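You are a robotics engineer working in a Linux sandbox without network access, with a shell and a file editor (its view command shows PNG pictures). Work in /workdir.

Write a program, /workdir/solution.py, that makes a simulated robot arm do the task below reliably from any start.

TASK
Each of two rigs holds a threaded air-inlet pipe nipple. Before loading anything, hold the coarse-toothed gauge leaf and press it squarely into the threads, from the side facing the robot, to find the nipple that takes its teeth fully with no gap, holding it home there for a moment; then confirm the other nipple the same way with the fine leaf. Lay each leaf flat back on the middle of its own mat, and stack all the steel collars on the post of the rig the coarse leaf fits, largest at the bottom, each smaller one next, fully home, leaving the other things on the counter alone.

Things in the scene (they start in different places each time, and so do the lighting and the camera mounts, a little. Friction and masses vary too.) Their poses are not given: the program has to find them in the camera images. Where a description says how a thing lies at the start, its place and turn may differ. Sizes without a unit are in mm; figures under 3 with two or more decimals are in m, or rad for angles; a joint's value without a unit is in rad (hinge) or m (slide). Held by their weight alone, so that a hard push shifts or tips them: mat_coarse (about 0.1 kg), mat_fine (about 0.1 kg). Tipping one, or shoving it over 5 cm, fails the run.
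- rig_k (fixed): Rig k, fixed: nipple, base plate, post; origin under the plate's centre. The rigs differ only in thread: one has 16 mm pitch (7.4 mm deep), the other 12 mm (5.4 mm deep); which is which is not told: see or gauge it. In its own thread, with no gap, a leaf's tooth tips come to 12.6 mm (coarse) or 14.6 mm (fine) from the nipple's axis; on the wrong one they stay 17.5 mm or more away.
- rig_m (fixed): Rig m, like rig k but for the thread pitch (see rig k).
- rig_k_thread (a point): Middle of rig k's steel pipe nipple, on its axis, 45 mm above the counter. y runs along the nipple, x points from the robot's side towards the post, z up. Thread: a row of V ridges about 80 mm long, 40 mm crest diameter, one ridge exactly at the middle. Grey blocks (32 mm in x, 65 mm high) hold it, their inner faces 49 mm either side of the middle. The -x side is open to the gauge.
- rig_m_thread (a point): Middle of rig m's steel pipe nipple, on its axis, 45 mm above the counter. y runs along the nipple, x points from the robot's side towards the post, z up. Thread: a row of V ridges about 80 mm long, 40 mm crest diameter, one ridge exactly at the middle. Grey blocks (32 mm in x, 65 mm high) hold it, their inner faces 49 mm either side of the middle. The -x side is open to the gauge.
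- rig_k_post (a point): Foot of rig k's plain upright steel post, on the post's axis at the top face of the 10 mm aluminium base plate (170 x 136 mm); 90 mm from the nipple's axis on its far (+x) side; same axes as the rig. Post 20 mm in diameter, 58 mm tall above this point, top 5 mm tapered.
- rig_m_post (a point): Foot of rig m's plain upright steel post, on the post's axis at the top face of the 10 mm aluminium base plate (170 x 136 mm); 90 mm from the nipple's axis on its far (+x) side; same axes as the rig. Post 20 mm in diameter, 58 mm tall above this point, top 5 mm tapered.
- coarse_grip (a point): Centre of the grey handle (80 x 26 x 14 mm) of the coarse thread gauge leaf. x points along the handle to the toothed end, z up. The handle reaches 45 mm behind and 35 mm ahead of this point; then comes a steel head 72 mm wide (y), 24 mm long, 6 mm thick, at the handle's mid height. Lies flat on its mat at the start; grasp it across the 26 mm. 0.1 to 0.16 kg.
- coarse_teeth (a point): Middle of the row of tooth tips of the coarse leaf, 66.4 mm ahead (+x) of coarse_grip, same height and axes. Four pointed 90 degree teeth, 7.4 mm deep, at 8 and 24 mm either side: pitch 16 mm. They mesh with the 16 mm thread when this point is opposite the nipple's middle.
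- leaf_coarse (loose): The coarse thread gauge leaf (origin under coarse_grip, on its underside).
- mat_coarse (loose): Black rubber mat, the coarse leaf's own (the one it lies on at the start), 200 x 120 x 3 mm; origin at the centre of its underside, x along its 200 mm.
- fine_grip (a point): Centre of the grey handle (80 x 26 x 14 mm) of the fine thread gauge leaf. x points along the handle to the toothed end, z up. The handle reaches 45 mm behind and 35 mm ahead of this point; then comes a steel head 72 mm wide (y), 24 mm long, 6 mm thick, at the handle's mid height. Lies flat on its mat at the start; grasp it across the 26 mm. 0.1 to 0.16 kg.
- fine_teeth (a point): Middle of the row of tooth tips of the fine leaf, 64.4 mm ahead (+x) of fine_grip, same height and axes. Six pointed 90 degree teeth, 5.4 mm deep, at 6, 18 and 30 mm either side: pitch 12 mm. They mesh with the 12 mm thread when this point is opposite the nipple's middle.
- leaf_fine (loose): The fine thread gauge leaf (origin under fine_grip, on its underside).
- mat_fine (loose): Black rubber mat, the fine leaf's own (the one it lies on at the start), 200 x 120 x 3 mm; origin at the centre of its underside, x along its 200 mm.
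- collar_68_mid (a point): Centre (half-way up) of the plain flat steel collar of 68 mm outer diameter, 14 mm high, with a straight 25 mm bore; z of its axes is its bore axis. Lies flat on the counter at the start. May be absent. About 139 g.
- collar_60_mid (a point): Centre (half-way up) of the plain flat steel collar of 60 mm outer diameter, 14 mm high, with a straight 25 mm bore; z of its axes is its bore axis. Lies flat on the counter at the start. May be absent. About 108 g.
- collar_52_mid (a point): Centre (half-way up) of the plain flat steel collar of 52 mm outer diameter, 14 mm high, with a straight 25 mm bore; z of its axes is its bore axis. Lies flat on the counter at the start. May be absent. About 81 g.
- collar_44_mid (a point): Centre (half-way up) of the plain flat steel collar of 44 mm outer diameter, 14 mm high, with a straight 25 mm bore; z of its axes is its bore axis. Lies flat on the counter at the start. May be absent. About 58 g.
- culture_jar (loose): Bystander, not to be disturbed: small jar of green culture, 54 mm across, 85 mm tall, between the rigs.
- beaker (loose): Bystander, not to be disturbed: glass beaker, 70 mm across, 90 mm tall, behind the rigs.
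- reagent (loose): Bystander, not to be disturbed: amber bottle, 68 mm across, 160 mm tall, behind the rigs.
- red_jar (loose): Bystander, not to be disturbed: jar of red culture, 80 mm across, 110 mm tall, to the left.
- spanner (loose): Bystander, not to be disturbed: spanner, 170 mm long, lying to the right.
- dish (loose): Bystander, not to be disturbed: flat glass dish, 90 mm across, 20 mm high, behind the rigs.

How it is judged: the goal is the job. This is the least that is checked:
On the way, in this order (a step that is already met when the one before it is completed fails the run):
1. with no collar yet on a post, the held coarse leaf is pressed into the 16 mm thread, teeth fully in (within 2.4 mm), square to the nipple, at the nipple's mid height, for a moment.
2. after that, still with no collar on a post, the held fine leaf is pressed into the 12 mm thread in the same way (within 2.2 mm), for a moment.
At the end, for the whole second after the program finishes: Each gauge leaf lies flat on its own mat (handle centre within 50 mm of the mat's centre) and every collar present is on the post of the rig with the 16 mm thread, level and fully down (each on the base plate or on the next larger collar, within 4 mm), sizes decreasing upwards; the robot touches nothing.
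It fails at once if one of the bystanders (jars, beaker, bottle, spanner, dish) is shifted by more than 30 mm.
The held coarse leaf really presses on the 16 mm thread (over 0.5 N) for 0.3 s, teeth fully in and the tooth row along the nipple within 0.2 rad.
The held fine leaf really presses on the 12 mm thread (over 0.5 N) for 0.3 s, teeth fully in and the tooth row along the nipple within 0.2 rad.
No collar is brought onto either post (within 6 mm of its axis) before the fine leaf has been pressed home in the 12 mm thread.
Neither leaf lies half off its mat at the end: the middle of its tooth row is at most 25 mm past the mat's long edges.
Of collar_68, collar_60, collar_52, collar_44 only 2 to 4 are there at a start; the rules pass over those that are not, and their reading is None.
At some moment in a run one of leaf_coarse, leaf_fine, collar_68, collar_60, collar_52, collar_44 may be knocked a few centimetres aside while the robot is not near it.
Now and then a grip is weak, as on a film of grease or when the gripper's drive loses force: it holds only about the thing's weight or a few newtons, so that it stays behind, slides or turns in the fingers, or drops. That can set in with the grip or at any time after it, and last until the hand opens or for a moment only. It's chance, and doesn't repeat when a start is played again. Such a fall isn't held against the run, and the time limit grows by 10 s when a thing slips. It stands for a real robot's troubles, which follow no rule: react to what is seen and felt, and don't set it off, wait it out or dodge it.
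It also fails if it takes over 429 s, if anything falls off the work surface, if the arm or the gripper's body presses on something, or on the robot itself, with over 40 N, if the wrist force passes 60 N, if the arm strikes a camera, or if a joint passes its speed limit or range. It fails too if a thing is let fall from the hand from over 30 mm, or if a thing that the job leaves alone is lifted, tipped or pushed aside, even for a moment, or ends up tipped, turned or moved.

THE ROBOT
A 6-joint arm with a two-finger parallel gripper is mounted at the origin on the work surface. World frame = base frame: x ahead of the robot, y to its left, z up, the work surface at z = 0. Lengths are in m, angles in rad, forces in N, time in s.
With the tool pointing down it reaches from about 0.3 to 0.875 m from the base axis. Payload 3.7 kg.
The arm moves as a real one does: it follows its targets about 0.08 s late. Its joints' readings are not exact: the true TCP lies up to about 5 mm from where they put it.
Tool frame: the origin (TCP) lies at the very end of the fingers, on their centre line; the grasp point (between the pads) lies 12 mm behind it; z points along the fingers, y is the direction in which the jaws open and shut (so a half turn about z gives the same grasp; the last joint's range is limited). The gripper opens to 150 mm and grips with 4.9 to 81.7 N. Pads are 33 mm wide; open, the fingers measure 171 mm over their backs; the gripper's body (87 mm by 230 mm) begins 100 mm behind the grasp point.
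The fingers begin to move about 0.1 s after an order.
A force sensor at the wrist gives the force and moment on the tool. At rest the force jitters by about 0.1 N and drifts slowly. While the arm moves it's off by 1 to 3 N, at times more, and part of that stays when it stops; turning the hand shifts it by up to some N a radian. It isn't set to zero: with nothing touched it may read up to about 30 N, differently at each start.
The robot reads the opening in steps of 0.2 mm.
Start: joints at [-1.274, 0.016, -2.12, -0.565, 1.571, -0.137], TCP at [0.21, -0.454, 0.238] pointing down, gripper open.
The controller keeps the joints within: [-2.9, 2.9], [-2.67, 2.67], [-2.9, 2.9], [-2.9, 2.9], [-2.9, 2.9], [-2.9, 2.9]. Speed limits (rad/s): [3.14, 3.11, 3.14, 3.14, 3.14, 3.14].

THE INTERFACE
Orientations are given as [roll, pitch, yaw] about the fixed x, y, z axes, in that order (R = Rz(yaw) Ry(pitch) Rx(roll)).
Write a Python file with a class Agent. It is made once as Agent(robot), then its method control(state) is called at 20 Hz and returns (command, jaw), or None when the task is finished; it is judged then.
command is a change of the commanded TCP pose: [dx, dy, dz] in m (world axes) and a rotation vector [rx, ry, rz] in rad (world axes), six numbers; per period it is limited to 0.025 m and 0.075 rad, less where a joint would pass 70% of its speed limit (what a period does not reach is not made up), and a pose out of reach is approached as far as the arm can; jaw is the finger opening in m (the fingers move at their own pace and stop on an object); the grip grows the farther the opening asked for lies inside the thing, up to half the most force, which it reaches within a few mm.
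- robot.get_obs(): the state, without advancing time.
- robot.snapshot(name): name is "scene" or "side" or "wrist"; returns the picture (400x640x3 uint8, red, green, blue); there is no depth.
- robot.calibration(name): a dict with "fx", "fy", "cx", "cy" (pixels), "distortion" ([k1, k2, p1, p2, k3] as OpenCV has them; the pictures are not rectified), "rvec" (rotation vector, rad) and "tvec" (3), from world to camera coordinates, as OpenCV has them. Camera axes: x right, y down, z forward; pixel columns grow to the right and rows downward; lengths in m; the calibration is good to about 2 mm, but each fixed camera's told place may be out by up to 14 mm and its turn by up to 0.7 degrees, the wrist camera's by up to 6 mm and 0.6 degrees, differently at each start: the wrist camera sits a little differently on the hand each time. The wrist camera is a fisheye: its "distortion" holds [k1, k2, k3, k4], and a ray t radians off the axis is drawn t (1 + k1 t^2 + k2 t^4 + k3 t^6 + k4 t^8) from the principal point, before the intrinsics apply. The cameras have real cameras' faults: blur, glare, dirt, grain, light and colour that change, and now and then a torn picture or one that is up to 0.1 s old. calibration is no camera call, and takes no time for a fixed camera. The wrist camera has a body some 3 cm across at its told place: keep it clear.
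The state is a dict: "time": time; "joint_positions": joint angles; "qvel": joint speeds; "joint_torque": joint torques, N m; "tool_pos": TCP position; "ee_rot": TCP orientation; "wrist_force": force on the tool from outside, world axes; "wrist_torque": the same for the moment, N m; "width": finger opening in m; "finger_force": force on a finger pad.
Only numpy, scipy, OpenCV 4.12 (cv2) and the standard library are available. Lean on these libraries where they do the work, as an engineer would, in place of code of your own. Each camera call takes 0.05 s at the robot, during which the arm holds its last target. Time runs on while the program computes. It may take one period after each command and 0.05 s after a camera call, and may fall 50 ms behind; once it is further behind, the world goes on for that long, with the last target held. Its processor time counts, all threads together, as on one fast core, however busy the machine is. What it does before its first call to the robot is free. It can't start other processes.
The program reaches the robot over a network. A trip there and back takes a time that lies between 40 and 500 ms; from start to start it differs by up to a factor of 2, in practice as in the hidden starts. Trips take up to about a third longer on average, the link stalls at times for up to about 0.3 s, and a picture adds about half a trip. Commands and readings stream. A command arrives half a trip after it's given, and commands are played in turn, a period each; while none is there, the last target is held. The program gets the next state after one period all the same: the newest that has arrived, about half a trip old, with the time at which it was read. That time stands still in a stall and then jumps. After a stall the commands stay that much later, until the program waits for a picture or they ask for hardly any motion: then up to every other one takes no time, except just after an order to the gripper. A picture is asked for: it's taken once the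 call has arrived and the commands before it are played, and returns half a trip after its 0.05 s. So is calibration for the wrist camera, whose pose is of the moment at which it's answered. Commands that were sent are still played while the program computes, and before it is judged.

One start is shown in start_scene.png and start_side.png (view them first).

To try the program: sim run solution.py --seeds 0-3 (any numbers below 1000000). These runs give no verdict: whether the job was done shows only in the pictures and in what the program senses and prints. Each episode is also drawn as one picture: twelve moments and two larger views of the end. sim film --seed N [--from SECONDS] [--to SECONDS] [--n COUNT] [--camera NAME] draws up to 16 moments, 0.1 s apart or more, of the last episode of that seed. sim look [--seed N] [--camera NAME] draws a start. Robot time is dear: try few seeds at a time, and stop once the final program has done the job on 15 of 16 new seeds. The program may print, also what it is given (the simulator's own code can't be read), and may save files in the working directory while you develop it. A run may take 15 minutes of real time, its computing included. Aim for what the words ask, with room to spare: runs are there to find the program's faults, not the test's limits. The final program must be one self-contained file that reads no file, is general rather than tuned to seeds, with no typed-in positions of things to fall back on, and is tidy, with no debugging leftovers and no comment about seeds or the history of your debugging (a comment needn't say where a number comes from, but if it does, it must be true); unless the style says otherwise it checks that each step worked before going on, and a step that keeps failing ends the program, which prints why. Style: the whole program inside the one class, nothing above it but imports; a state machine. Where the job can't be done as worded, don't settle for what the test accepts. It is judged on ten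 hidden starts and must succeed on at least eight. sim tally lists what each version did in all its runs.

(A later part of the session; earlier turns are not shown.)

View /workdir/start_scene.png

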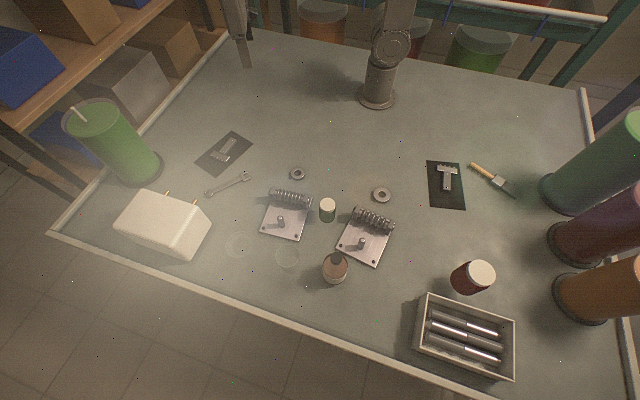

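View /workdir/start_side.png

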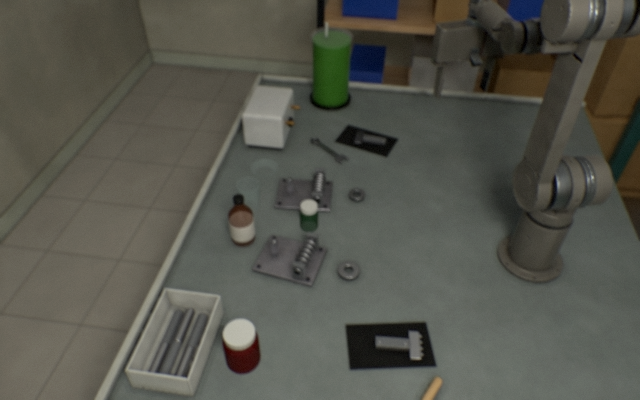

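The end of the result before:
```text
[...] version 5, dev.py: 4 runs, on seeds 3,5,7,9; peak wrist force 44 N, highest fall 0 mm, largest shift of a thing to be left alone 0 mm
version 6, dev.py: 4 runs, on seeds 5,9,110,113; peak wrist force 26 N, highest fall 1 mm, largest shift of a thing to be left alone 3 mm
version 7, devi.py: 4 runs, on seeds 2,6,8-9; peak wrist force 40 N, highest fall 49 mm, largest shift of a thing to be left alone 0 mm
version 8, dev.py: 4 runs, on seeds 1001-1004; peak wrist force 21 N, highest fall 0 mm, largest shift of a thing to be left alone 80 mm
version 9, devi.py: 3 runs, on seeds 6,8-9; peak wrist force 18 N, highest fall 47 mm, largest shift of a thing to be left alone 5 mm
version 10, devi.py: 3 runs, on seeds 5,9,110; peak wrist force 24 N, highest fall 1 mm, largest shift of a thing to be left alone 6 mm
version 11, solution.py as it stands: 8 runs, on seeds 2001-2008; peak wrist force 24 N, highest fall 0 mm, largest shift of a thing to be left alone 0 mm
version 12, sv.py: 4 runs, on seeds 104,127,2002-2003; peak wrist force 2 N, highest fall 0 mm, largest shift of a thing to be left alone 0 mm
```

```bash
cd /workdir && ls -lt pics | head -40; ls -lt r | head -30; sim --help; sim tally --help
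```

```bash
cd /workdir && sed -n 284,620p solution.py
```

```bash
cd /workdir && sed -n 620,945p solution.py
```

```text
total 104256
-rw-r--r-- 1 agent agent 1851046 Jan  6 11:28 film_47_2008.png
-rw-r--r-- 1 agent agent 1830979 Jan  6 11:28 film_47_2007.png
-rw-r--r-- 1 agent agent 1823063 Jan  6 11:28 film_47_2006.png
-rw-r--r-- 1 agent agent 1865973 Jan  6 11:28 film_47_2005.png
-rw-r--r-- 1 agent agent 1527242 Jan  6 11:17 film_43_2003.png
-rw-r--r-- 1 agent agent 1557705 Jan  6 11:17 film_43_2002.png
-rw-r--r-- 1 agent agent 1569953 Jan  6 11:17 film_43_127.png
-rw-r--r-- 1 agent agent 1637868 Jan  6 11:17 film_43_104.png
-rw-r--r-- 1 agent agent 1331401 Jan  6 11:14 part_4_2003.png
-rw-r--r-- 1 agent agent 1463967 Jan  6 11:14 part_3_2003.png
-rw-r--r-- 1 agent agent 1445340 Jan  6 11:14 part_2_2002.png
-rw-r--r-- 1 agent agent 1842770 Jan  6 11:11 film_39_2004.png
-rw-r--r-- 1 agent agent 1820976 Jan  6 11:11 film_39_2003.png
-rw-r--r-- 1 agent agent 1775906 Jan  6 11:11 film_39_2002.png
-rw-r--r-- 1 agent agent 1843690 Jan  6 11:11 film_39_2001.png
-rw-r--r-- 1 agent agent 1878703 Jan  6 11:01 film_35_110.png
-rw-r--r-- 1 agent agent 1877873 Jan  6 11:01 film_35_9.png
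-rw-r--r-- 1 agent agent 1880983 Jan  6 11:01 film_35_5.png
-rw-r--r-- 1 agent agent 1875098 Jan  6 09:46 film_32_9.png
-rw-r--r-- 1 agent agent 1903132 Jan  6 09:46 film_32_8.png
-rw-r--r-- 1 agent agent 1866330 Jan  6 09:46 film_32_6.png
-rw-r--r-- 1 agent agent 1867622 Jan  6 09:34 film_29_1004.png
-rw-r--r-- 1 agent agent 1859484 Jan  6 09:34 film_29_1003.png
-rw-r--r-- 1 agent agent 1779260 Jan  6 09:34 film_29_1002.png
-rw-r--r-- 1 agent agent 1874173 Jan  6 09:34 film_29_1001.png
-rw-r--r-- 1 agent agent 1510042 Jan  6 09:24 part_1_6.png
-rw-r--r-- 1 agent agent 1860987 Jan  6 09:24 film_25_9.png
-rw-r--r-- 1 agent agent 1857755 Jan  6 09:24 film_25_8.png
-rw-r--r-- 1 agent agent 1860677 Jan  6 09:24 film_25_6.png
-rw-r--r-- 1 agent agent 1864269 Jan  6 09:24 film_25_2.png
-rw-r--r-- 1 agent agent 1198607 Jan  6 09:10 part_0_113.png
-rw-r--r-- 1 agent agent 1929725 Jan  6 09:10 film_21_113.png
-rw-r--r-- 1 agent agent 1845715 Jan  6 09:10 film_21_110.png
-rw-r--r-- 1 agent agent 1843210 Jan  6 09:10 film_21_9.png
-rw-r--r-- 1 agent agent 1868745 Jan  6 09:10 film_21_5.png
-rw-r--r-- 1 agent agent  345842 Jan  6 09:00 look_45.png
-rw-r--r-- 1 agent agent  344619 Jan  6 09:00 look_44.png
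-rw-r--r-- 1 agent agent  333906 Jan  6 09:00 look_43.png
-rw-r--r-- 1 agent agent  333411 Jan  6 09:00 look_42.png
total 605664
-rw-r--r-- 1 agent agent  9551132 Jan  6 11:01 3328860.pkl
-rw-r--r-- 1 agent agent  8445953 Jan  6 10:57 3306994.pkl
-rw-r--r-- 1 agent agent  9141451 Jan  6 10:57 3306428.pkl
-rw-r--r-- 1 agent agent 15768961 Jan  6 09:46 2877478.pkl
-rw-r--r-- 1 agent agent 11565267 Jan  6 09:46 2876085.pkl
-rw-r--r-- 1 agent agent  9295776 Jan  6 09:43 2860654.pkl
-rw-r--r-- 1 agent agent  9607492 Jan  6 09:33 2803929.pkl
-rw-r--r-- 1 agent agent  9128026 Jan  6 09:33 2803335.pkl
-rw-r--r-- 1 agent agent  9757138 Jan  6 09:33 2799585.pkl
-rw-r--r-- 1 agent agent  8663741 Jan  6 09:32 2797523.pkl
-rw-r--r-- 1 agent agent 52379260 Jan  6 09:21 2727502.pkl
-rw-r--r-- 1 agent agent 51481319 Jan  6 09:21 2727252.pkl
-rw-r--r-- 1 agent agent 51157790 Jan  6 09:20 2722368.pkl
-rw-r--r-- 1 agent agent 43721192 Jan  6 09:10 2660433.pkl
-rw-r--r-- 1 agent agent 42881658 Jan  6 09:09 2656735.pkl
-rw-r--r-- 1 agent agent 44598926 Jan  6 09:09 2654511.pkl
-rw-r--r-- 1 agent agent 33622054 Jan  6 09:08 2650278.pkl
-rw-r--r-- 1 agent agent 55288770 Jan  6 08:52 2553807.pkl
-rw-r--r-- 1 agent agent 47448010 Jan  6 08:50 2543634.pkl
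-rw-r--r-- 1 agent agent 24737705 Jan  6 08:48 2531551.pkl
-rw-r--r-- 1 agent agent 21636695 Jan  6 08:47 2523018.pkl
-rw-r--r-- 1 agent agent 50261180 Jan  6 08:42 2493997.pkl
usage: sim [-h] {run,look,film,tally} ...

positional arguments:
  {run,look,film,tally}

options:
  -h, --help            show this help message and exit
usage: sim tally [-h] [program]

positional arguments:
  program

options:
  -h, --help  show this help message and exit
```

```text

    def state_gauge(self):
        """Presses the leaf into its thread from the robot's side and confirms that it is home."""
        leaf, rig = self.thing, self.rig_for(self.thing.pitch)
        home = self.CREST - self.TOOTH_DEPTH[leaf.pitch]
        tilt, standoff = self.plan_approach(rig, home)
        yield from self.carry(self.gauge_pose(rig, standoff), rise=0.065 if tilt else 0.025)
        view = self.look()
        fault = self.grip_fault(view)
        if fault:
            return self.retry("set_down", fault)
        self.measure_rig(view, rig)
        above = self.at[2]
        if tilt:
            self.report(f"raising the handle by {tilt:.1f} rad to clear the jar")
            self.tilt_goal = tilt
            yield from self.settle()
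        push = yield from self.press(rig, standoff, home)
        view = self.look()
        fault = self.grip_fault(view, meshed=True)
        self.measure_rig(view, rig)
        in_rig = np.linalg.inv(self.frame(rig.pose)) @ view.hand @ self.grip
        gap, sideways = (self.NIPPLE - (home, 0, 0) - self.apply(in_rig, self.teeth(leaf)))[:2]
        skew = self.pose_of(in_rig)[5]
        self.report(f"gap {gap * 1000:.1f} mm, sideways {sideways * 1000:.1f} mm, "
                    f"skew {skew:.3f} rad, pressing with {push:.1f} N")
        yield from self.glide(self.raised(self.gauge_pose(rig, standoff, tilt), self.at[2]), 0.02)
        yield from self.glide(self.raised(self.at, above), 0.08)
        self.tilt_goal = 0.0
        yield from self.settle()
        pressed = not fault and push > 2 and abs(sideways) < 0.0013 and abs(skew) < 0.04
        if pressed and -0.003 < gap < 0.0018:
            leaf.gauged = leaf.just_gauged = True
            return "set_down"
        if pressed and gap > 0.0025 and not self.leaves[0].gauged:
            self.rigs[0].pitch, self.rigs[1].pitch = self.rigs[1].pitch, self.rigs[0].pitch
            return self.retry("gauge", "this thread leaves a gap")
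        return self.retry("set_down", fault or "the teeth were not pressed home")

    def state_set_down(self):
        """Lays a leaf on the middle of its mat, or a badly held collar on a free spot of the counter."""
        thing = self.thing
        if thing.is_collar:
            spot = self.free_spot(thing)
            yield from self.lay(spot, self.best_yaw(spot, thing.width, self.bearing(spot)))
            return "locate"
        middle = self.on(thing.mat, (0, 0, self.MAT_THICKNESS))
        hand_yaw = min((thing.mat[5], thing.mat[5] + np.pi), key=lambda yaw: abs(self.twist(middle, yaw)))
        early = yield from self.lay(middle, hand_yaw)
        just_gauged, thing.just_gauged = thing.just_gauged, False
        if just_gauged and early > 0.003 and not self.weak:
            thing.gauged = False
            return self.retry("locate", "it hung low in the fingers, so it may have missed the nipple's mid height")
        if not thing.gauged:
            return "locate"
        thing.placed = yield from self.seen_on_mat(thing)
        return "choose" if thing.placed else self.retry("locate", "it does not lie on the middle of its mat")

    def state_stack(self):
        """Lowers the collar over the post until it rests on the plate or on the collar before it."""
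        collar, rig = self.thing, self.rig_for(self.COARSE)
        seat = self.seat()
        top = self.on(rig.pose, self.POST_FOOT + (0, 0, self.POST_HEIGHT))

        def hand_at(point, height):
            return self.aim((0, 0, 0), point + (0, 0, height), self.stack_yaw)

        yield from self.carry(hand_at(top, 0), rise=0.012)
        if self.grip_fault(self.look()) == self.ASKEW:
            return self.retry("set_down", self.ASKEW)
        yield from self.go(hand_at(top, 0.011))
        blocked = yield from self.feel(hand_at(top, -0.007), 6.0)
        if not blocked and top[2] - seat[2] > 0.025:
            blocked = yield from self.feel(hand_at(seat, 0.011), 6.0, 4 * self.CREEP)
        if not blocked:
            yield from self.feel(hand_at(seat, -0.003), 3.0, finish=0.005)
        height = (self.hand() @ self.grip)[2, 3]
        if height > top[2] - 0.008:
            yield from self.go(self.raised(self.at, top[2] + 0.02), 0.05)
            return self.retry("set_down", "it caught on the top of the post")
        self.report(f"let go {(height - seat[2]) * 1000:.1f} mm above its seat")
        yield from self.release()
        collar.pose[:3] = seat
        collar.placed = abs(height - seat[2]) < 0.002 or (yield from self.seen_on_post(collar))
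        return "choose" if collar.placed else self.retry("locate", "it is not seated on the post")

    def state_recover(self):
        """Gets the empty hand clear after a slip or a missed grasp."""
        thing = self.thing
        thing.disturbed = True
        thing.pose[:2] = self.state["tool_pos"][:2]
        yield from self.settle(sync=False)
        yield from self.release()
        return "locate"

    def state_check_counter(self):
        """Makes sure, if there is time to spare, that no collar is left on the counter."""
        self.counter_checked = True
        if self.state["time"] > self.TIME_LIMIT - 70:
            return "check_leaves"
        views = yield from self.sweep()
        for pose, _ in self.spot_collars(self.plan_view(views, 0.014, self.COUNTER)):
            view = yield from self.look_at(pose)
            size, pose = self.size_collar(view, pose)
            if self.support([view], self.collar_edges(size), pose) > 0.7:
                self.counter_checked = False
                return self.retry("count_collars", "a collar is still on the counter")
        return "check_leaves"

    def state_check_leaves(self):
        """Makes sure that neither leaf has been knocked since it was laid."""
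        for leaf in sorted(self.leaves, key=lambda leaf: self.apart(leaf.pose, self.at)):
            if self.state["time"] > self.TIME_LIMIT - 10:
                self.report("no time left for a last look at the leaves")
                break
            self.thing = leaf
            leaf.placed = yield from self.seen_on_mat(leaf)
            if not leaf.placed:
                return self.retry("locate", "it has been moved from the middle of its mat")
        self.thing = None
        self.report("finished")
        return "done"

    # ------------------------------------------------------------------ handling

    def press(self, rig, standoff, home):
        """Lowers the teeth to the nipple's mid height, pushes them in and holds; gives the least force felt."""
        yield from self.go(self.raised(self.gauge_pose(rig, standoff, self.tilt), self.at[2]))
        speed = self.CREEP * (3 if standoff > self.CREST + 0.003 else 1)
        if (yield from self.feel(self.gauge_pose(rig, standoff, self.tilt), 5.0, speed)):
            return 0.0
        self.measure_rig(self.look(), rig)
        yield from self.go(self.gauge_pose(rig, standoff, self.tilt))
        idle, pushes = self.force(), []
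        yield from self.feel(self.gauge_pose(rig, home - 0.003, self.tilt), 4.0, self.TOUCH, press=True)
        for _ in range(round(self.HOLD / self.PERIOD)):
            pushes.append((idle - self.force()) @ self.frame(rig.pose)[:3, 0])
            yield np.zeros(4)
        return min(pushes)

    def lay(self, spot, yaw):
        """Sets the held thing down on a spot, the hand at this yaw, and lets go; gives how early it touched."""
        thing = self.thing
        middle = (0 if thing.is_collar else self.LEAF_GRASP, 0, 0)
        goal = self.aim(middle, spot, yaw, self.tilt)
        yield from self.carry(goal, rise=0.012 + self.hang)
        yield from self.feel(self.raised(goal, goal[2] - 0.004), 3.0, finish=0.007)
        early = self.at[2] - goal[2]
        thing.pose = self.pose_of(self.hand() @ self.grip)
        thing.disturbed = False
        yield from self.release()
        return early

    def slide_clear(self):
        """Draws a thing just grasped out from under a nipple, by the shortest way that frees it."""
        points = self.obstacles(self.thing)
        tall = cKDTree(points[points[:, 2] > 0.06, :2])
        outline = self.on(self.thing.pose, self.thing.edges[:, :3])[:, :2]
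        shifts = [reach * np.array([np.cos(angle), np.sin(angle)]) for reach in np.arange(0, 0.06, 0.004)
                  for angle in np.linspace(0, 2 * np.pi, 32, endpoint=False)]
        shift = next((s for s in shifts if tall.query(outline + s)[0].min() > 0.004), shifts[0])
        if shift.any():
            yield from self.go(self.raised(self.at, self.at[2] + 0.001))
            yield from self.feel(self.at + np.r_[shift, 0, 0], 8.0, 1.5 * self.CREEP)

    def release(self):
        """Opens the fingers a little and rises clear."""
        self.grip = None
        yield from self.set_jaw(max(self.jaw, max(self.thing.width, self.state["width"]) + 0.010))
        yield from self.glide(self.raised(self.at, self.at[2] + 0.015), 0.05)
        yield from self.glide(self.raised(self.at, max(self.at[2], self.HOVER)))
        self.tilt_goal = 0.0

    def aim(self, point, target, yaw, tilt=0.0):
        """The hand pose, at this yaw and tilt, that brings a point of the held thing to the target."""
        return np.r_[target - self.on([0, 0, 0, 0, tilt, yaw], self.apply(self.grip, point)), yaw]

    def gauge_pose(self, rig, distance, tilt=0.0):
        """The hand pose that holds the teeth square to the nipple at this distance from its axis."""
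        target = self.on(rig.pose, self.NIPPLE - (distance, 0, 0))
        return self.aim(self.teeth(self.thing), target, rig.pose[5] - self.pose_of(self.grip)[5], tilt)

    def teeth(self, leaf):
        return np.array([self.HEAD_END + self.TOOTH_DEPTH[leaf.pitch], 0, self.THICKNESS / 2])

    def seat(self):
        """Where the underside of the next collar comes to rest."""
        below = sum(collar.placed for collar in self.collars)
        return self.on(self.rig_for(self.COARSE).pose, self.POST_FOOT + (0, 0, below * self.THICKNESS))

    def rig_for(self, pitch):
        return next(rig for rig in self.rigs if rig.pitch == pitch)

    def counter_height(self, spot):
        """The counter's height in the arm's slightly bent coordinates, from the rigs and mats near by."""
        known = np.array([rig.pose for rig in self.rigs] + [leaf.mat for leaf in self.leaves if leaf.mat_measured])
        return np.average(known[:, 2], weights=[1 / (self.apart(pose, spot) ** 2 + 0.002) for pose in known])

    # ------------------------------------------------------------------ keeping clear

    def obstacles(self, thing):
        """Points (x, y, height) that cover everything known, except this thing."""
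        parts = [self.disc(*bystander) for bystander in self.bystanders]
        for rig in self.rigs:
            parts.append(self.slab(rig.pose, -0.085, 0.085, 0.068, 0.010))
            parts.append(self.slab(rig.pose, -0.065, -0.025, 0.068, 0.065))
            parts.append(self.disc(self.on(rig.pose, self.POST_FOOT), 0.010, 0.068))
        for leaf in self.leaves:
            parts.append(self.slab(leaf.mat, -0.1, 0.1, 0.06, self.MAT_THICKNESS))
            if leaf is not thing:
                parts.append(self.slab(leaf.pose, -0.045, 0.066, 0.036, 0.017))
        parts += [self.disc(c.pose, c.width / 2, self.THICKNESS) for c in self.collars if c is not thing]
        return np.vstack(parts) + (0, 0, self.counter_height(self.at))

    def slab(self, pose, back, front, half_width, height):
        """Points that cover a level rectangle placed by a pose's x, y and yaw (its last entry)."""
        x, y = np.meshgrid(np.linspace(back, front, int((front - back) / 0.005) + 2),
                           np.linspace(-half_width, half_width, int(half_width / 0.0025) + 2))
        flat = self.on([pose[0], pose[1], 0, 0, 0, pose[-1]], np.c_[x.ravel(), y.ravel(), 0 * x.ravel()])
        return flat + (0, 0, height)

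    def disc(self, centre, radius, height):
        radii = np.linspace(0.002, radius, int(radius / 0.008) + 2)
        return np.vstack([self.circle(centre[0], centre[1], height, r)[:, :3] for r in radii])

    def finger_marks(self, spot, yaw, width):
        """Points that cover the two open fingers, seen from above, around a thing of this width."""
        reach = width / 2 + self.FINGER_GAP + 0.005
        centres = self.on([spot[0], spot[1], 0, 0, 0, yaw], [(0, reach, 0), (0, -reach, 0)])
        return np.vstack([self.slab(np.r_[centre, yaw], -0.018, 0.018, 0.006, 0) for centre in centres])[:, :2]

    def place_on_handle(self, leaf):
        """Where along its handle to grasp a leaf: at its balance point unless something is in the fingers' way."""
        points = self.obstacles(leaf)
        beside = cKDTree(points[points[:, 2] > leaf.pose[2] + 0.002, :2])

        def room(along):
            marks = self.finger_marks(self.on(leaf.pose, (along, 0, 0)), leaf.pose[5], leaf.width)
            return min(beside.query(marks)[0].min(), 0.005)

        return max((self.LEAF_GRASP, -0.005, -0.02, -0.035), key=room)

    def best_yaw(self, centre, width, preferred):
        """The hand's yaw that leaves most room for fingers and body around a collar whose underside is at centre."""
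        points = self.obstacles(self.thing)
        low, tall, taller = (cKDTree(points[points[:, 2] > h, :2]) for h in (centre[2] + 0.001, 0.075, 0.115))

        def merit(yaw):
            fingers = self.finger_marks(centre, yaw, width)
            body = self.slab(np.r_[centre[:2], yaw], -0.044, 0.044, 0.115, 0)[:, :2]
            cells = (fingers - self.clutter.corner).T / self.CELL
            clutter = ndimage.map_coordinates(np.abs(self.clutter.unsigned), cells, order=0).mean()
            return (min(low.query(fingers)[0].min(), 0.012) + min(tall.query(fingers)[0].min(), 0.025)
                    + min(taller.query(body)[0].min(), 0.04) - 0.006 * clutter - 0.001 * abs(yaw - preferred))

        return max(preferred + np.linspace(-np.pi / 2, np.pi / 2, 25), key=merit)

    def collar_attitude(self, collar):
        """The hand's yaw and tilt for grasping a collar; near the base it leans outwards to spare the elbow."""
        short = self.LOW_REACH - np.linalg.norm(collar.pose[:2])
        if short > 0.01:
            return self.bearing(collar.pose), min(short / 0.3, 0.4)
        return self.best_yaw(collar.pose, collar.width, self.bearing(collar.pose)), 0.0

    def free_spot(self, collar):
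        """The nearest spot on the counter, within easy reach, that has room for a collar and the fingers."""
        angles = np.linspace(-0.6, 0.6, 31)
        spots = np.vstack([(self.LOW_REACH + out) * np.c_[np.cos(angles), np.sin(angles)] for out in (0.025, 0.05, 0.075)])
        room = np.minimum(cKDTree(self.obstacles(collar)[:, :2]).query(spots)[0], collar.width / 2 + 0.025)
        spot = spots[np.argmax(room - 0.01 * np.linalg.norm(spots - self.at[:2], axis=1))]
        return np.r_[spot, self.counter_height(spot)]

    def plan_approach(self, rig, home):
        """The hand's tilt, and how far from the nipple's axis to bring the teeth down.

        Level and outside the crests if the jar leaves room; otherwise nearer, and last with the handle raised.
        """
        jar, radius, height = self.bystanders[0]
        origin = np.zeros(4)
        outline = np.vstack([self.slab(origin, -0.045 - self.LEAF_GRASP, 0, 0.013, -self.TIP_GAP),
                             self.slab(origin, -0.018, 0.018, 0.025, 0), self.slab(origin, -0.024, 0.024, 0.025, 0.04)])

        def room(option):
            tilt, distance = option
            x, y, z, yaw = self.gauge_pose(rig, distance, tilt)
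            points = self.on([x, y, z, 0, tilt, yaw], outline)
            beside = np.linalg.norm(points[:, :2] - jar[:2], axis=1) - radius
            return min(np.maximum(beside, points[:, 2] - rig.pose[2] - height).min(), 0.003)

        distances = np.linspace(self.CREST + 0.004, home + 0.004, 4)
        return max(((tilt, distance) for tilt in np.arange(0, 0.85, 0.1) for distance in distances), key=room)

    def carry(self, goal, rise):
        """Takes the held thing to just above the goal, low and around whatever it must not fall on."""
        points = self.obstacles(self.thing)
        reach = 0.05 if self.thing.is_collar else 0.08
        hazards = [(cKDTree(points[points[:, 2] > h, :2]), cost) for h, cost in ((0.009, 1), (0.025, 3), (0.075, 15))]
        start, u = self.at[:2], np.linspace(0, 1, 80)[:, None]

        def curve(bend):
            return (1 - u) ** 2 * start + 2 * u * (1 - u) * ((start + goal[:2]) / 2 + bend) + u ** 2 * goal[:2]

        def risk(path):
            rate = 1 + 5000 * np.clip(self.LOW_REACH + 0.005 - np.linalg.norm(path, axis=1), 0, None)
            for tree, cost in hazards:
                rate = rate + cost * np.clip(1.5 - tree.query(path, distance_upper_bound=0.15)[0] / reach, 0, 1)
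            return rate[1:] @ np.linalg.norm(np.diff(path, axis=0), axis=1)

        bends = np.linspace(-0.3, 0.3, 15)
        path = min((curve(np.array([dx, dy])) for dx in bends for dy in bends), key=risk)
        beneath = cKDTree(points[:, :2]).query_ball_point(path, reach)
        needed = np.array([points[near, 2].max(initial=0.016) for near in beneath]) + 0.02
        needed = np.minimum(needed, self.HOVER + 0.01) + self.hang
        needed[-1] = max(needed[-1], goal[2] + rise)
        along = np.r_[0, np.cumsum(np.linalg.norm(np.diff(path, axis=0), axis=1))]
        heights = (needed - 0.8 * np.abs(along[:, None] - along)).max(1)
        yield from self.glide(self.raised(self.at, heights[0]), 0.1)
        yield from self.follow(np.c_[path, heights], goal[3], 0.25)
        yield from self.go(self.raised(goal, goal[2] + rise), 0.1)

    # ------------------------------------------------------------------ motion

    def hand(self, state=None):
        state = state or self.state
        return self.frame(np.r_[state["tool_pos"], state["ee_rot"]]) @ np.diag([1.0, -1.0, -1.0, 1.0])

    def force(self):
        return np.mean([state["wrist_force"] for state in self.recent], axis=0)

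    def bearing(self, spot):
        """The first joint's angle with the hand over this spot."""
        x, y = spot[..., 0], spot[..., 1]
        return np.arctan2(y, x) - np.arcsin(self.WRIST_OFFSET / np.hypot(x, y))

    def twist(self, spot, yaw):
        """The last joint's angle with the hand over this spot at this yaw."""
        return self.wrap(self.bearing(spot) - yaw)
```

```text
        return self.wrap(self.bearing(spot) - yaw)

    def follow(self, path, yaw, speed):
        """Runs smoothly along a path, turning the last joint the way that keeps it within its range."""
        path = np.vstack([self.at[:3], path])
        along = np.r_[0, np.cumsum(np.linalg.norm(np.diff(path, axis=0), axis=1) + 1e-9)]
        twists = self.twist(path[0], self.at[3]), self.twist(path[-1], yaw)
        turn = abs(twists[1] - twists[0]) + abs(self.bearing(path[-1]) - self.bearing(path[0]))
        duration = max(1.5 * along[-1] / speed, 1.5 * turn / 1.3, np.sqrt(6 * along[-1] / 0.8))
        u = np.linspace(0, 1, int(duration / self.PERIOD) + 3)[1:]
        u = u * u * (3 - 2 * u)
        spots = np.column_stack([np.interp(u * along[-1], along, column) for column in path.T])
        for pose in np.c_[spots, self.bearing(spots) - np.interp(u, (0, 1), twists)]:
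            yield pose - self.at

    def glide(self, goal, speed=0.35):
        """Moves straight to a pose, bowing outwards where that would come too near the base."""
        path = np.linspace(self.at[:3], goal[:3], 30)
        radii = np.linalg.norm(path[:, :2], axis=1)
        path[:, :2] *= np.maximum(1, min(self.MIN_REACH, radii[0], radii[-1]) / radii)[:, None]
        yield from self.follow(path, goal[3], speed)

    def go(self, goal, speed=0.35):
        """Moves to a pose and comes to rest there."""
        for _ in range(2):
            yield from self.glide(goal, speed)
            yield from self.settle()
            if np.linalg.norm(self.at[:3] - goal[:3]) < 0.0005 and abs(self.wrap(self.at[3] - goal[3])) < 0.005:
                break

    def settle(self, sync=True):
        """Waits until the arm is at rest; with sync, takes the pose read as the commanded one and levels the hand."""
        while abs(self.tilt - self.tilt_goal) > 1e-9 or self.off_level.any():
            yield np.zeros(4)
        start = self.state["time"]
        while True:
            yield np.zeros(4)
            waited = self.state["time"] - start
            still = np.ptp([state["tool_pos"] for state in self.recent], axis=0).max() < 0.00015
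            arrived = np.linalg.norm(self.state["tool_pos"] - self.at[:3]) < 0.0003
            if waited > 2.5 or (still and waited > self.lag + (0 if arrived else 0.4)):
                break
        if sync:
            self.at = np.r_[self.state["tool_pos"], self.at[3] + self.wrap(self.state["ee_rot"][2] - self.at[3])]
            error = (self.attitude() * Rotation.from_matrix(self.hand()[:3, :3]).inv()).as_rotvec()
            if np.linalg.norm(error) > 0.003:
                self.off_level = error
                yield from self.settle(sync=False)

    def feel(self, goal, limit, speed=CREEP, finish=0.0, press=False):
        """Moves straight towards a pose until the force changes by the limit; tells whether it did.

        The last stretch, of length finish, is taken at touching speed. The command never runs far ahead
        of the last reading, so a stalled link cannot build up force. Unless it is to press, the hand
        takes the load off again at once.
        """
        idle = self.force()
        way = np.r_[goal[:3] - self.at[:3], self.wrap(goal[3] - self.at[3])]
        left = length = np.linalg.norm(way[:3])
        last_sent = self.state["time"]
        while np.linalg.norm(self.state["wrist_force"] - idle) < limit:
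            pace = speed if left > finish else self.TOUCH
            if left > 0 and np.linalg.norm(self.at[:3] - self.state["tool_pos"]) < pace * self.lag + 0.0006:
                stride = min(left, pace * self.PERIOD)
                left, last_sent = left - stride, self.state["time"]
                yield way * stride / length
            elif self.state["time"] > last_sent + (2.0 if left > 0 else self.lag + 0.15):
                return left > 0
            else:
                yield np.zeros(4)
        if not press:
            yield np.r_[self.state["tool_pos"] - self.at[:3], 0]
        yield from self.settle(sync=False)
        return True

    def set_jaw(self, opening):
        """Orders an opening and waits until the fingers have stopped."""
        self.jaw = opening
        start = self.state["time"]
        while True:
            yield np.zeros(4)
            waited = self.state["time"] - start
            if waited > 3 or (waited > self.lag + 0.4 and np.ptp([s["width"] for s in self.recent]) < 0.0003):
                return

    # ------------------------------------------------------------------ looking

    def read_wrist_camera(self):
        """Reads the wrist camera's lens and told place, and times the trip to the robot."""
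        before = self.robot.get_obs()
        self.lens = self.robot.calibration("wrist")
        after = self.robot.get_obs()
        self.lag = float(np.clip(after["time"] - before["time"], 0.15, 0.55)) + 0.15
        self.hand_eye = self.camera_frame(self.lens) @ self.hand(after)
        if self.at is None:
            self.at = np.r_[after["tool_pos"], after["ee_rot"][2]]

    def calibrate_on_fingers(self, views):
        """Corrects the camera's place on the hand from where the open finger pads appear."""
        image = np.median([view.image / np.median(view.image[:230]) for view in views], axis=0) * 100
        view = self.make_view(image, self.lens, self.hand_eye, True)
        shift, support = self.fit([view], self.pad_edges(self.state["width"]), np.zeros(6),
                                  [0.004] * 3 + [0.005] * 3, (10, 6, 3, 1.5, 1.5))
        self.hand_eye = self.hand_eye @ self.frame(shift)
        for view in views:
            view.to_camera = self.hand_eye @ np.linalg.inv(view.hand)
        return support > 0.6

    def fixed_view(self, name):
        lens = self.robot.calibration(name)
        return self.make_view(self.robot.snapshot(name), lens, self.camera_frame(lens), False)

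    def look(self):
        """A wrist picture, with the parts hidden by the gripper marked as such."""
        image = self.robot.snapshot("wrist")
        state = self.robot.get_obs()
        hand = self.hand(state)
        view = self.make_view(image, self.lens, self.hand_eye @ np.linalg.inv(hand), True)
        view.hand = hand
        view.clear[308:] = 0
        for side in (1, -1):
            self.hide(view, self.apply(hand, [(x * half, side * (state["width"] / 2 + y), z) for x in (1, -1)
                                              for y in (-0.002, 0.013) for z, half in ((0, 0.019), (0.11, 0.026))]))
        return view

    def look_at(self, spot, yaw=None):
        """Takes a picture with the camera straight above a spot."""
        yaw = self.bearing(spot) if yaw is None else yaw
        place = spot[:2] - self.on([0, 0, 0, 0, 0, yaw], np.linalg.inv(self.hand_eye)[:3, 3])[:2]
        place *= max(1, self.MIN_REACH / np.linalg.norm(place))
        yield from self.go(np.r_[place, self.HOVER, yaw])
        return self.look()

    def sweep(self):
        """Takes pictures along an arc over the counter, starting from the nearer end."""
        views = []
        for angle in np.radians([50, 25, 0, -25, -50]) * (1 if self.at[1] > 0 else -1):
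            yield from self.glide(np.array([0.47 * np.cos(angle), 0.47 * np.sin(angle), 0.25, angle]), 0.45)
            yield from self.settle()
            views.append(self.look())
        return views

    # ------------------------------------------------------------------ finding things

    def identify_leaves(self, views, mats):
        """Finds the leaf on each mat and tells them apart by their teeth."""
        found = []
        for mat in mats:
            plan = self.plan_view(views, 0.014, self.around(mat, 0.2))
            found.append({pitch: self.search(plan, self.leaf_edges(pitch), np.arange(-np.pi, np.pi, 0.1), 1)[0]
                          for pitch in (self.COARSE, self.FINE)})
        order = sorted((0, 1), key=lambda i: found[i][self.FINE][0] - found[i][self.COARSE][0])
        self.leaves = []
        for i, pitch, name in zip(order, (self.COARSE, self.FINE), ("coarse leaf", "fine leaf")):
            score, pose = found[i][pitch]
            if score < 0.5:
                return False
            self.leaves.append(SimpleNamespace(
                name=name, is_collar=False, pitch=pitch, width=0.026, edges=self.leaf_edges(pitch), pose=pose,
                mat=mats[i], mat_measured=False, gauged=False, just_gauged=False, placed=False,
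                disturbed=False, propped=False))
        return True

    def new_collar(self, pose, size):
        return SimpleNamespace(name=f"{size * 1000:.0f} mm collar", is_collar=True, width=size, pose=pose,
                               edges=self.collar_edges(size), placed=False, disturbed=False, propped=False)

    def spot_collars(self, plan, sizes=COLLAR_SIZES, least=0.52):
        """Poses and likely sizes of the rings that show both a bore and a rim, away from the posts."""
        bore = self.score_map(plan, self.bore_edges()).clip(0)
        scores = [np.sqrt(bore * self.score_map(plan, self.rim_edges(size)).clip(0)) for size in sizes]
        posts = [self.on(rig.pose, self.POST_FOOT) for rig in self.rigs]
        return [(np.r_[spot, self.counter_height(spot), 0, 0, 0], sizes[index])
                for score, spot, index in self.peaks(plan, scores, 0.035, 6)
                if score > least and min(self.apart(spot, post) for post in posts) > 0.02]

    def size_collar(self, view, pose):
        """The diameter and pose of a collar seen from above: its rim is the first clear ring outside the bore."""
        pose, _ = self.fit([view], self.bore_edges(), pose, self.FLAT, (3, 1.5))
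        rims = {size: self.fit([view], self.collar_edges(size), pose, self.FLAT, (1.5,))[0] for size in self.COLLAR_SIZES}
        support = {size: self.support([view], self.rim_edges(size), rims[size]) for size in rims}
        size = min(size for size in rims if support[size] >= 0.75 * max(support.values()))
        return size, rims[size]

    def find_bystanders(self, fixed, views):
        """Places the small jar, the bottle and the red jar as (centre, radius, height)."""
        green, red = (-0.5, 1, -0.5), (1, -0.5, -0.5)
        right, left = sorted(rig.pose[1] for rig in self.rigs)
        jar = self.find_colour(fixed + views, green, (0.015, 0.035, 0.055), (0.33, 0.85, right - 0.05, left + 0.05))
        plan = self.plan_view(views, 0.085, self.around(jar, 0.065))
        score, lid = self.search(plan, self.circle(0, 0, 0, 0.025, 1, 64), [0.0], 1)[0]
        bottle = self.find_colour(fixed, red, (0.015, 0.06, 0.1, 0.125), (0.55, 0.98, -0.28, 0.28))
        red_jar = self.find_colour(fixed, red, (0.02, 0.05, 0.08), (0.45, 0.85, 0.28, 0.56))
        self.bystanders = [(lid, 0.027, 0.085) if score > 0.55 else (jar, 0.045, 0.085),
                           (bottle, 0.034, 0.160), (red_jar, 0.05, 0.110)]

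    def find_colour(self, views, colour, heights, box):
        """The spot in the box over which the pictures agree most on seeing this colour."""
        grid = self.grid(box, 0.005, 0.0)
        total, count = 0, 1e-3
        for view in views:
            image = cv2.GaussianBlur(view.image.astype(np.float32), (0, 0), 1)
            image /= np.median(image[100:300, 160:480], axis=(0, 1)) + 1
            tint = np.clip(image @ np.float32(colour) / (image.sum(2) + 0.3) / 0.12 - 0.25, 0, 1)
            for height in heights:
                pixels = self.project(view, grid + (0, 0, height))
                weight = self.sample(view.clear, pixels) * (1 if view.fisheye else 2)
                total, count = total + self.sample(tint, pixels) * weight, count + weight
        score = ndimage.gaussian_filter(total / count, 3)
        return grid[np.unravel_index(score.argmax(), score.shape)]

    def spot(self, thing, views, box):
        """The rough pose of a known thing within the box, or None."""
        plan = self.plan_view(views, 0.015, box)
        if not thing.is_collar:
            matches = self.search(plan, thing.edges, np.arange(-np.pi, np.pi, 0.1), 2)
            found = [pose for score, pose in matches if score > 0.42]
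        else:
            found = [pose for pose, _ in self.spot_collars(plan, [thing.width], 0.4)]
        others = [other for other in (self.collars if thing.is_collar else self.leaves) if other is not thing]
        return next((pose for pose in found if all(self.apart(pose, other.pose) > 0.012 for other in others)), None)

    def measure(self, thing):
        """Finds a thing near its last known place and measures its pose; tells whether that worked."""
        for _ in range(2):
            centre = self.on(thing.pose, (0 if thing.is_collar else 0.02, 0, 0))
            view = yield from self.look_at(centre, self.viewing_yaw(thing))
            pose = self.spot(thing, [view], self.around(centre, 0.18))
            if pose is None:
                return False
            moved, thing.pose = self.apart(pose, thing.pose), pose
            if moved < 0.015:
                break
            self.report(f"found {moved * 1000:.0f} mm from where it was")
            thing.disturbed = True
        if not thing.is_collar:
            self.measure_mat(view, thing)
        share = self.share_on_mats(thing)
        pose[2] = self.counter_height(pose) + self.MAT_THICKNESS * min(1.0, 2 * share)
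        thing.pose, support = self.fit([view], thing.edges, pose, self.FLAT)
        thing.propped = not thing.is_collar and 0.02 < share < 0.75
        if support < 0.6 or (thing.disturbed and self.may_be_propped(thing)):
            second = yield from self.look_at(self.on([*centre[:2], 0, 0, 0, self.at[3]], (-0.03, 0.07, 0)), self.at[3])
            raised, support = max((self.fit([view, second], thing.edges, thing.pose + (0, 0, lift, 0, 0, 0), self.LOOSE)
                                   for lift in (0, 0.012, 0.024, 0.04)), key=lambda result: result[1])
            if raised[2] > pose[2] + 0.004 or (not thing.is_collar and abs(raised[4]) > 0.06):
                thing.pose, thing.propped = raised, True
        return support > 0.48

    def share_on_mats(self, thing):
        """How much of a collar, or of a leaf's handle, lies over a mat."""
        if thing.is_collar:
            points = self.disc(thing.pose, thing.width / 2, 0)
        else:
            points = self.slab(thing.pose, -0.045, 0.035, 0.013, 0)
        on_mats = [self.apply(np.linalg.inv(self.frame(leaf.mat)), points)[:, :2] for leaf in self.leaves]
        return sum(np.mean((np.abs(local) < (0.1, 0.06)).all(1)) for local in on_mats)

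    def may_be_propped(self, thing):
        """Whether the thing's outline overlaps something it could be lying on."""
        points = self.obstacles(thing)
        outline = self.on(thing.pose, thing.edges[:, :3])[:, :2]
        return cKDTree(points[points[:, 2] > 0.009, :2]).query(outline)[0].min() < 0.003

    def viewing_yaw(self, thing):
        """A yaw close to that of the grasp to come, so that the camera's small errors cancel."""
        if thing.is_collar or thing.gauged or abs(self.twist(thing.pose, thing.pose[5])) > 1.5:
            return self.bearing(thing.pose)
        return thing.pose[5]

    def measure_mat(self, view, leaf):
        pose, support = self.fit([view], self.mat_edges(), leaf.mat, self.LEVEL, (10, 5, 3, 1.5, 1.5))
        if support > 0.6:
            pose[3:5] = 0
            leaf.mat, leaf.mat_measured = pose, True

    def measure_rig(self, view, rig):
        """Refines a rig's pose in a close picture from above, leaving out what the held leaf hides."""
        if self.tilt_goal:
            return
        if self.grip is not None:
            for back, front, half in ((-0.047, 0.035, 0.016), (0.033, self.teeth(self.thing)[0] + 0.002, 0.039)):
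                corners = [(x, y, z) for x in (back, front) for y in (-half, half) for z in (0.003, 0.012)]
                self.hide(view, self.apply(view.hand @ self.grip, corners))
        edges = np.vstack([self.plate_edges(), self.thread_edges(rig.pitch), self.top_edges()])
        pose, support = self.fit([view], edges, rig.pose, self.LEVEL, (4, 2.5, 1.5, 1.5))
        if support > 0.35:
            rig.pose = pose

    def grip_fault(self, view, fresh=False, meshed=False):
        """Measures where the held thing sits in the fingers; gives what is wrong with the grip, or None.

        Its sideways place, its yaw and the teeth's height are measured only on a fresh grip, when a leaf stands
        out against its mat; its lengthways place stays as grasped unless it has slid. Poor light can make a
        sound grip look askew, so looks alone are believed only once for each thing.
        """
        thing, fixed = self.thing, 1e-5
        view = SimpleNamespace(**{**vars(view), "to_camera": self.hand_eye})
        across = 0.001 if fresh else fixed
        pose, support = self.fit([view], thing.edges, self.pose_of(self.grip),
                                 (0.002, across, fixed, fixed, fixed, 10 * across), (5, 3, 2, 1.5))
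        askew = support < 0.3 and not meshed
        if fresh and not thing.is_collar:
            askew |= not -0.0035 < self.tooth_rise(view, pose) < 0.006
        slid = abs(pose[0] - self.grip[0, 3]) > 0.0025 and support > 0.4
        if not (slid or self.weak):
            pose[0] = self.grip[0, 3]
        if support > 0.2:
            self.grip = self.frame(pose)
        if askew and (self.weak or not self.failures[thing.name, self.ASKEW]):
            self.hang = 0.012 if thing.is_collar or support > 0.6 else 0.04
            return self.ASKEW
        return "the grip has weakened" if self.weak else None

    def tooth_rise(self, view, pose):
        """How much higher the teeth are than the pose puts them, from their spacing, which glints do not alter."""
        flanks = self.thing.edges[self.thing.edges[:, 0] > self.HEAD_END + 0.001]
        facing = flanks[:, 3] * flanks[:, 4] > 0
        rise = 0.0
        for reach in (2.5, 1.5):
            lifted = pose + (0, 0, rise, 0, 0, 0)
            match, points = self.match_edges(view, flanks, lifted, reach), self.on(lifted, flanks[:, :3])
            per_mm = ((self.project(view, points + (0, 0, 0.001)) - self.project(view, points)) * match.normal).sum(1)
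            design, weight = np.c_[per_mm, facing, ~facing], np.sqrt(match.strength)
            rise += 0.001 * least_squares(lambda x: np.r_[weight * (design @ x - match.offset), 0.02 * x[0]],
                                          np.zeros(3), loss="soft_l1", f_scale=0.2).x[0]
```

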